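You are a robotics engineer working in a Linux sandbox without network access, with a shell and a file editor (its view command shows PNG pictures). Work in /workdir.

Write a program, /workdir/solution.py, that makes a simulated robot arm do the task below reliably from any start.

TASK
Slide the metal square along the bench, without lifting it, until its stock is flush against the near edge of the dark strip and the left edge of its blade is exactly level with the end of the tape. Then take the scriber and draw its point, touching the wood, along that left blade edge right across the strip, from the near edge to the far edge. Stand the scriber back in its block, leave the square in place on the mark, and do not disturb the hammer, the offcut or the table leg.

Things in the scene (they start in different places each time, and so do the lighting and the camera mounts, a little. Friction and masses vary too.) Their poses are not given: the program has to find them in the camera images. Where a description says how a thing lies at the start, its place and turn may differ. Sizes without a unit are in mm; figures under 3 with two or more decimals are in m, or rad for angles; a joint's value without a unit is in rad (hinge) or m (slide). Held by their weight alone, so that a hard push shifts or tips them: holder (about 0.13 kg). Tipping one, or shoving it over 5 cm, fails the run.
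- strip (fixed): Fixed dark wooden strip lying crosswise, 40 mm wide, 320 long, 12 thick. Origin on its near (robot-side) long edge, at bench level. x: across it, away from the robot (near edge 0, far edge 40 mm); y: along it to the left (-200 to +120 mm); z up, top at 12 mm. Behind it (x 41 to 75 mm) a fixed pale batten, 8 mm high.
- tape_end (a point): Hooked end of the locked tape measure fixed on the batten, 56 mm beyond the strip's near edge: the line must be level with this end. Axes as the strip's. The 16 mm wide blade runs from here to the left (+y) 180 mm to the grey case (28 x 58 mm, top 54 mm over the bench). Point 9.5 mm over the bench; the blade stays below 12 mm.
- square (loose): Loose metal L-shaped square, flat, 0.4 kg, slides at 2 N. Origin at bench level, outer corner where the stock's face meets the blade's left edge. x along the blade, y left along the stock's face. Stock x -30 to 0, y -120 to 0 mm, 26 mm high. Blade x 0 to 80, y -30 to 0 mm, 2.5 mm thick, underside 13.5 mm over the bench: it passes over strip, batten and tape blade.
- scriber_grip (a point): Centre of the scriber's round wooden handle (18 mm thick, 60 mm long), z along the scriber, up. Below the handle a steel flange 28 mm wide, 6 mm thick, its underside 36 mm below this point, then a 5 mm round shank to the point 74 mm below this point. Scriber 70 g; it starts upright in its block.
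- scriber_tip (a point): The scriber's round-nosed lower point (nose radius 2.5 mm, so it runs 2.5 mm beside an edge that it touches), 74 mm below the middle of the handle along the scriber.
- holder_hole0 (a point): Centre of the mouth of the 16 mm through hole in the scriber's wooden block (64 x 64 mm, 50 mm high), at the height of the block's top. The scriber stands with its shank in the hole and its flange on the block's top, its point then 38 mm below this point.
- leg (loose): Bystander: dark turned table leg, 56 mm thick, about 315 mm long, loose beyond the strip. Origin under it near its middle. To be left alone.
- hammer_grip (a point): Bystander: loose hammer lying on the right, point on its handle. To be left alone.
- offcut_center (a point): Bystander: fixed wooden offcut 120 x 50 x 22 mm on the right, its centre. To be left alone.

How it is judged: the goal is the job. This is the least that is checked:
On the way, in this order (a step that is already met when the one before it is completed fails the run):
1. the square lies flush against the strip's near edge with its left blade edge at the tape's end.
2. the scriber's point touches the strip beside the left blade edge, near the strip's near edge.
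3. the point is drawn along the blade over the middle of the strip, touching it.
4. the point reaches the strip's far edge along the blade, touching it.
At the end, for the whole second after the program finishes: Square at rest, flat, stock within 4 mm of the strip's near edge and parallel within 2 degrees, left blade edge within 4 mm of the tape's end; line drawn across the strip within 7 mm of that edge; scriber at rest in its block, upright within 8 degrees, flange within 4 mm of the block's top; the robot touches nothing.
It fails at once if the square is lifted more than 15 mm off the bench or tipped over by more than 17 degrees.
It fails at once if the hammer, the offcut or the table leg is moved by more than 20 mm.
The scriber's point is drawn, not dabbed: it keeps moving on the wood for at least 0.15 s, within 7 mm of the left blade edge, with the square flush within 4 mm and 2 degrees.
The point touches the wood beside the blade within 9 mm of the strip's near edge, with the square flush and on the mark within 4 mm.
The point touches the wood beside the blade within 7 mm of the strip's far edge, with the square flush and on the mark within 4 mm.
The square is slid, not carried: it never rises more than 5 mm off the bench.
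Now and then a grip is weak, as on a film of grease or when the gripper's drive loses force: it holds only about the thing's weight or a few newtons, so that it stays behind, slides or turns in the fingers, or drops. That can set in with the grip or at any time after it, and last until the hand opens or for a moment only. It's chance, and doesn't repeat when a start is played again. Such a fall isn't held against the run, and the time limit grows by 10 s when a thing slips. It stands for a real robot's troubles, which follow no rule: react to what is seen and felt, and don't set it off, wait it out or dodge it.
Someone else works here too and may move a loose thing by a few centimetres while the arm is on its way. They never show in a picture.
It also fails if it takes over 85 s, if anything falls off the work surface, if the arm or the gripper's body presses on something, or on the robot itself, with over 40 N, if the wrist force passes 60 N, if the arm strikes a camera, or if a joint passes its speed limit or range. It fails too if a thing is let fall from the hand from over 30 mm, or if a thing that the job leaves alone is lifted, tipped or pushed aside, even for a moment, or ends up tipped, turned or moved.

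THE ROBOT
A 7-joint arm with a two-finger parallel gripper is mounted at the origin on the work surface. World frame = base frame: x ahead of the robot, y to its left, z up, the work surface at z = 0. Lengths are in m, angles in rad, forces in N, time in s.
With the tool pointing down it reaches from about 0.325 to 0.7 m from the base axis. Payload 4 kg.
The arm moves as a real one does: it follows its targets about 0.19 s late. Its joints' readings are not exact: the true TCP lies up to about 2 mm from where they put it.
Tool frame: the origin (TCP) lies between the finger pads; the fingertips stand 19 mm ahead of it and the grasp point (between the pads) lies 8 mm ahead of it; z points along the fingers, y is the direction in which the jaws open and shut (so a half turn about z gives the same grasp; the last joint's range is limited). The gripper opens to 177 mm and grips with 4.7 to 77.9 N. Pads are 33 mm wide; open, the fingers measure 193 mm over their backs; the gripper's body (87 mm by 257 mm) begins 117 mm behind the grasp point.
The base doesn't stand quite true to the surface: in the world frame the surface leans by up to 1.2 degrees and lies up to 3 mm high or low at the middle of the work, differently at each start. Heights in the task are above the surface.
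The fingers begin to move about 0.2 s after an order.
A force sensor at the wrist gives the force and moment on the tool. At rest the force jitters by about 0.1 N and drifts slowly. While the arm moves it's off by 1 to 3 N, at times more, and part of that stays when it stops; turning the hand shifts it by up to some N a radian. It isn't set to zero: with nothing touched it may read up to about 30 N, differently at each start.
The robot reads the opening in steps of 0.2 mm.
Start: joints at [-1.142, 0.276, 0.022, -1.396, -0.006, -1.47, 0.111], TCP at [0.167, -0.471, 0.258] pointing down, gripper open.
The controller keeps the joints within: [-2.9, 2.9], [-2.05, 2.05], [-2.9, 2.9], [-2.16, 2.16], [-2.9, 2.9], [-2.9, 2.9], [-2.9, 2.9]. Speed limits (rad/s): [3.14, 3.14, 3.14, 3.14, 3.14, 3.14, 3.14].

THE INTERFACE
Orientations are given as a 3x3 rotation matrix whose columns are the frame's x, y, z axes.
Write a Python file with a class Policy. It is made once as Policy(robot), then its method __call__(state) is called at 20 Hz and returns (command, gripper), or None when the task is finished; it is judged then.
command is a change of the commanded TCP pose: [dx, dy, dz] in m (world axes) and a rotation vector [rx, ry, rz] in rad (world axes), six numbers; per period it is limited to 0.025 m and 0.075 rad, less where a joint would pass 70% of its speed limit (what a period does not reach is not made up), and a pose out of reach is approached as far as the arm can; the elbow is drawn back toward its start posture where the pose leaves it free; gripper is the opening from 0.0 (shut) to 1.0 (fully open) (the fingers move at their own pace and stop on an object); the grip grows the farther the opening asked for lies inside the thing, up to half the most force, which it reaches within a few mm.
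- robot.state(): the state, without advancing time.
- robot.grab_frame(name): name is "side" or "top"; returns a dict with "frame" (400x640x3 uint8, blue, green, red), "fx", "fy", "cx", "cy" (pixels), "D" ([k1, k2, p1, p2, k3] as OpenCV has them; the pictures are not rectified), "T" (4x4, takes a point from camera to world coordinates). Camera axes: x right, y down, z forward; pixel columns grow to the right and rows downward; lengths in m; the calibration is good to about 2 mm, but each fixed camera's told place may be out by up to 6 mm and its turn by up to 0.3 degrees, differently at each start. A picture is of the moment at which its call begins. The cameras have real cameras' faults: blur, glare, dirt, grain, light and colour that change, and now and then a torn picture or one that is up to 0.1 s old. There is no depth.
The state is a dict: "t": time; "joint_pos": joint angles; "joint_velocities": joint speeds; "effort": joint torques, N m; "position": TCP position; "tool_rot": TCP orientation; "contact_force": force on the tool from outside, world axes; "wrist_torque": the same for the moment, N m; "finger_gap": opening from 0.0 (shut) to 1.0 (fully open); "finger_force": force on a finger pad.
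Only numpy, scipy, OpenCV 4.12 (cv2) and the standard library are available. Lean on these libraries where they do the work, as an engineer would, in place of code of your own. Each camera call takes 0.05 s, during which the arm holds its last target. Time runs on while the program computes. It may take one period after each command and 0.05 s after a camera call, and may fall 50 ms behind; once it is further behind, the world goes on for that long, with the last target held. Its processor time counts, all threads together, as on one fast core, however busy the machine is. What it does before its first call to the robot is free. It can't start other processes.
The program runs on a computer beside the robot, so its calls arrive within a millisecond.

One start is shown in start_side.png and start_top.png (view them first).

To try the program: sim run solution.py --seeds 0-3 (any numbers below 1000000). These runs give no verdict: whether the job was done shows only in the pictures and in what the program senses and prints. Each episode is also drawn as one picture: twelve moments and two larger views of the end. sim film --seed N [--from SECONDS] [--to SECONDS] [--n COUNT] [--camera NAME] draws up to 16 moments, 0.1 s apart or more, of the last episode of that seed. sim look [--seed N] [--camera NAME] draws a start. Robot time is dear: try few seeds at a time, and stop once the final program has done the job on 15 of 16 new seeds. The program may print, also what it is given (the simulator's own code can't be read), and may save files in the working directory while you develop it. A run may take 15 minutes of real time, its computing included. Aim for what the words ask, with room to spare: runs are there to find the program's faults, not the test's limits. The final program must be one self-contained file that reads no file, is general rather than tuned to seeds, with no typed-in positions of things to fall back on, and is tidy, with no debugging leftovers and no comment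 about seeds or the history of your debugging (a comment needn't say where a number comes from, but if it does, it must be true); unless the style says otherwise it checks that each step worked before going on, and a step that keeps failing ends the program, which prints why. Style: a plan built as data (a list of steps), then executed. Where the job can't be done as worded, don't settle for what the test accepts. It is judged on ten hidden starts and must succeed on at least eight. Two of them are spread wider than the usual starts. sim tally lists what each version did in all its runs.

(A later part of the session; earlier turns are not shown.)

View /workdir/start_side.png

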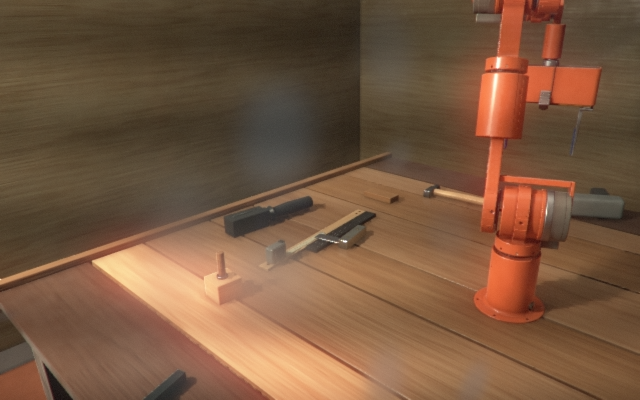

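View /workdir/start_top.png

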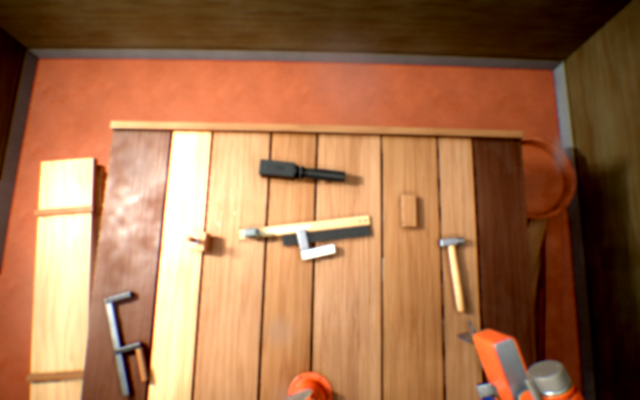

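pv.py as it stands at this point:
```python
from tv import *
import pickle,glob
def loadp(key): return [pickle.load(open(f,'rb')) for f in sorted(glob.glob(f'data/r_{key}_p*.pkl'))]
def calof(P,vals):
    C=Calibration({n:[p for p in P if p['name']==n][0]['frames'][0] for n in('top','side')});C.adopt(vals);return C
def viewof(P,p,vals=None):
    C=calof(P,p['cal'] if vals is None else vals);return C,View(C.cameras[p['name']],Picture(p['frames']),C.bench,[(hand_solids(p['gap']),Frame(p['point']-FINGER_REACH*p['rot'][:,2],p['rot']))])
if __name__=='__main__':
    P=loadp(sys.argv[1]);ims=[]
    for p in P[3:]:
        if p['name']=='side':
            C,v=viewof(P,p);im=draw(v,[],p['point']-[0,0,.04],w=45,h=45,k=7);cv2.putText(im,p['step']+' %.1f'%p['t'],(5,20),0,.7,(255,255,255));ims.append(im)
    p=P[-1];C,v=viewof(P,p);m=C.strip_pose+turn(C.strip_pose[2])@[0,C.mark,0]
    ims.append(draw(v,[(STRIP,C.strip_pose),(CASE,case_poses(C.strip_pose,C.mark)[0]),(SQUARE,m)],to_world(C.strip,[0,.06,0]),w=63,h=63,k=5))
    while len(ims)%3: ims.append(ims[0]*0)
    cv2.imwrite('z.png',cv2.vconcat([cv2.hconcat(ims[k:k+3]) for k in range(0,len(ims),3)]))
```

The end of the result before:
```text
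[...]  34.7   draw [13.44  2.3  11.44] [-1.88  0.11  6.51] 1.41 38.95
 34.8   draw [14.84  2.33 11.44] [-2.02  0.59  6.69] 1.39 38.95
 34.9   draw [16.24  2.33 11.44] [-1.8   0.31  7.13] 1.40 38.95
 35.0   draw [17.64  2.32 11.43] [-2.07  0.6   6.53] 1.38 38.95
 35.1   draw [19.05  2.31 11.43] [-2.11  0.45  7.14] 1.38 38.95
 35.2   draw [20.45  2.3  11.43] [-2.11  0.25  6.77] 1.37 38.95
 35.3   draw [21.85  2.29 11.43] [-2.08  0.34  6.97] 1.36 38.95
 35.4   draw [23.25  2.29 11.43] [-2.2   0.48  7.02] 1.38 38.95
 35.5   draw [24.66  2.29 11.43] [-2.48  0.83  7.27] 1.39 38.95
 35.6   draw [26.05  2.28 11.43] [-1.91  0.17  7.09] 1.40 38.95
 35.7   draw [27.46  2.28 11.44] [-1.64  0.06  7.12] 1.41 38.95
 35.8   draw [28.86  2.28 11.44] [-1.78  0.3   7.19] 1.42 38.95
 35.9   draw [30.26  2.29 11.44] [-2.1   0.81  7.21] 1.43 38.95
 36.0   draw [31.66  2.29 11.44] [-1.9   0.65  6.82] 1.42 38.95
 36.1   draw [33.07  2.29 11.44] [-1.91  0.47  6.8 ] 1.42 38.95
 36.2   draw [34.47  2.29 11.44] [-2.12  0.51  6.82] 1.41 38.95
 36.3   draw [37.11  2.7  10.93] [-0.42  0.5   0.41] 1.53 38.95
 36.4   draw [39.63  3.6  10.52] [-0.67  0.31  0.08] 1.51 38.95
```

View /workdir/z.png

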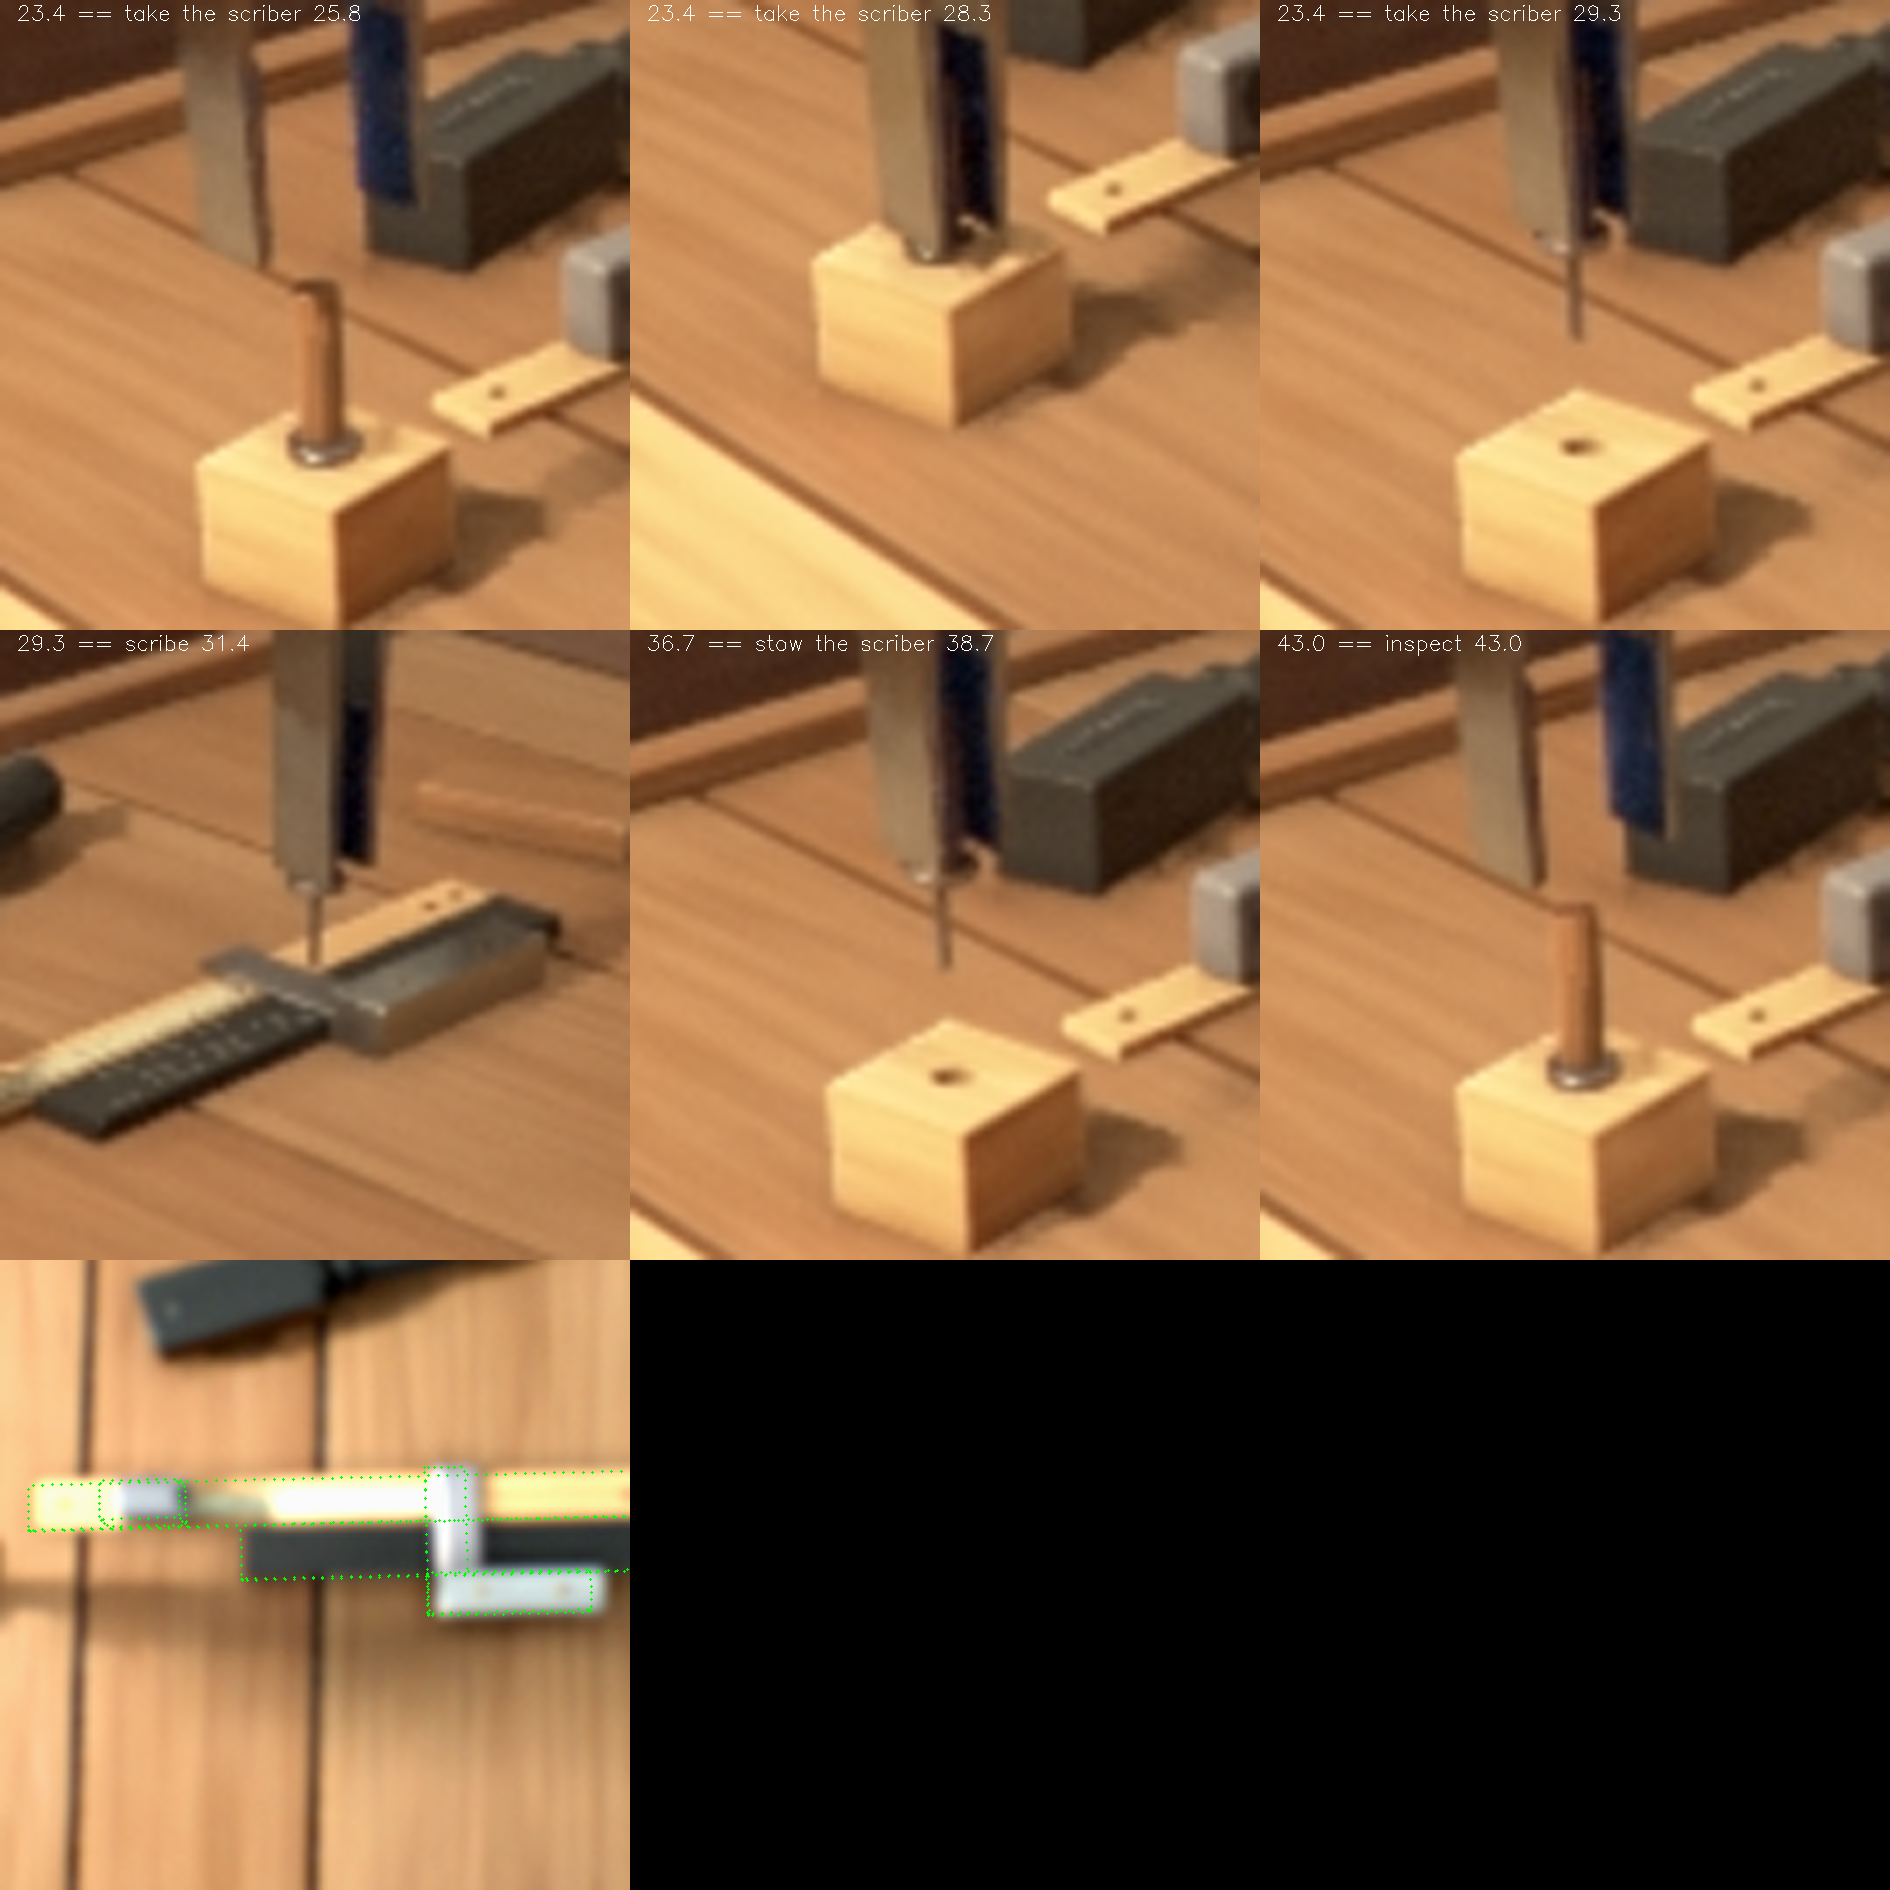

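```bash
cd /workdir; cat > truth.py <<'E'
from pv import *
from scipy.ndimage import gaussian_filter1d as gf
def ortho(C,p,z,xs,ys):
    X,Y=np.meshgrid(xs,ys,indexing='ij');im=Picture(p['frames']).image
    return cv2.remap(im,C.cameras[p['name']].project(to_world(C.strip,np.stack([X,Y+C.mark,X*0+z],-1))).astype(np.float32),None,cv2.INTER_CUBIC)
def truth(key):
    P=loadp(key);vals=pickle.load(open(f'data/r_{key}.pkl','rb'))[2];C=calof(P,vals)
    T=[p for p in P if p['name']=='top'];ys=np.arange(.06,-.14,-.0005);xs=np.arange(.095,-.045,-.0005)
    A=ortho(C,T[0],.0095,xs,ys);B=ortho(C,T[-1],.016,xs,ys)
    def edge(prof,c,sign,w=.012):
        g=gf(prof,2,order=1)*sign;m=np.abs(ys-c)<w;g=np.where(m,g,0);g=np.clip(g-.5*g.max(),0,None);return (g@ys)/(g.sum()+1e-9)*1e3
    t=edge(A[np.abs(xs-.056)<.004].mean(0)[:,0],0,-1)
    pr=B[np.abs(xs-.02)<.01].mean((0,2));l,r=edge(pr,0,1),edge(pr,-.03,-1)
    print(key,'tape end %.1f | blade left %.1f right %.1f centre+15 %.1f | blade-tape %.1f'%(t,l,r,(l+r)/2+15,(l+r)/2+15-t))
    S=[p for p in P if p['name']=='side']
    im=np.hstack([A,B,ortho(C,S[0],.0095,xs,ys),ortho(C,S[-1],.016,xs,ys)]).clip(0,255).astype(np.uint8)
    for k in range(4): im[::6,120+400*k]=(0,255,0)
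    return im
if __name__=='__main__': cv2.imwrite('z.png',np.vstack([truth(k) for k in sys.argv[1:]]))
E
python3 truth.py 729873; cat > tf.py <<'E'
from pv import *
for key in sys.argv[1:]:
  P=loadp(key);vals=pickle.load(open(f'data/r_{key}.pkl','rb'))[2]
  for p in P[2:]:
    if p['name']!='side':continue
    C,v=viewof(P,p,vals);fr=v.blockers[0][1];res=[]
    for half in (.011,.012,.013,.014,.015,.0165):
      g=p['gap']/2;sol=[box(-half,half,g,g+.008,-.05,.019),box(-half,half,-g-.008,-g,-.05,.019)]
      o=Outline(v.camera,v.picture,sol,fr,[([box(-.1,.1,-.2,.2,-.052,-.048)],fr)][:0]);W=to_world(fr,o.points)
      sh=grid((0,0,0),(.008,.008,0),(.0004,.0004,1));s=o.score(W[None]+(sh@v.camera.rot.T)[:,None]);res.append('%.1f %s %.2f'%(half*1e3,sh[s.argmax()][:2]*1e3,s.max()))
    print('%.1f'%p['t'],' | '.join(res))
E
python3 tf.py 729873
```

View /workdir/z.png

```text
729873 tape end -8.9 | blade left -5.4 right -38.4 centre+15 -6.9 | blade-tape 2.0
13.0 11.0 [ 6.  -3.6] 0.64 | 12.0 [ 5.6 -3.6] 0.65 | 13.0 [ 5.6 -3.6] 0.66 | 14.0 [ 4.8 -4.4] 0.66 | 15.0 [ 4.  -3.2] 0.66 | 16.5 [ 3.6 -3.2] 0.64
25.8 11.0 [0.8 1.6] 0.63 | 12.0 [0.  1.2] 0.64 | 13.0 [-0.8  0.4] 0.65 | 14.0 [-1.2  0.8] 0.66 | 15.0 [-1.6  0.8] 0.66 | 16.5 [-1.2  0.8] 0.63
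28.3 11.0 [ 2.8 -2. ] 0.60 | 12.0 [ 2.  -2.4] 0.59 | 13.0 [ 0.8 -3.6] 0.60 | 14.0 [ 0.8 -3.6] 0.61 | 15.0 [ 0.4 -2.4] 0.61 | 16.5 [ 0.  -1.6] 0.59
29.3 11.0 [ 2.  -3.2] 0.60 | 12.0 [ 0.8 -3.2] 0.58 | 13.0 [ 0.4 -3.2] 0.59 | 14.0 [ 0.  -3.2] 0.59 | 15.0 [-0.4 -3.2] 0.58 | 16.5 [ 0. -2.] 0.55
31.4 11.0 [ 4.8 -2.8] 0.59 | 12.0 [ 2.  -3.2] 0.60 | 13.0 [ 1.6 -3.2] 0.62 | 14.0 [ 1.2 -3.2] 0.64 | 15.0 [ 1.2 -3.2] 0.64 | 16.5 [ 0.4 -3.6] 0.62
38.7 11.0 [1.6 0.8] 0.58 | 12.0 [-0.4 -1.2] 0.56 | 13.0 [-0.8 -1.2] 0.57 | 14.0 [-0.8  1.2] 0.57 | 15.0 [-1.2  1.2] 0.56 | 16.5 [0.4 1.6] 0.55
43.0 11.0 [ 2.4 -1.6] 0.65 | 12.0 [ 1.6 -1.2] 0.66 | 13.0 [ 1.2 -1.2] 0.67 | 14.0 [ 0.8 -1.2] 0.68 | 15.0 [ 0.8 -1.2] 0.68 | 16.5 [ 0.8 -0.8] 0.67
```

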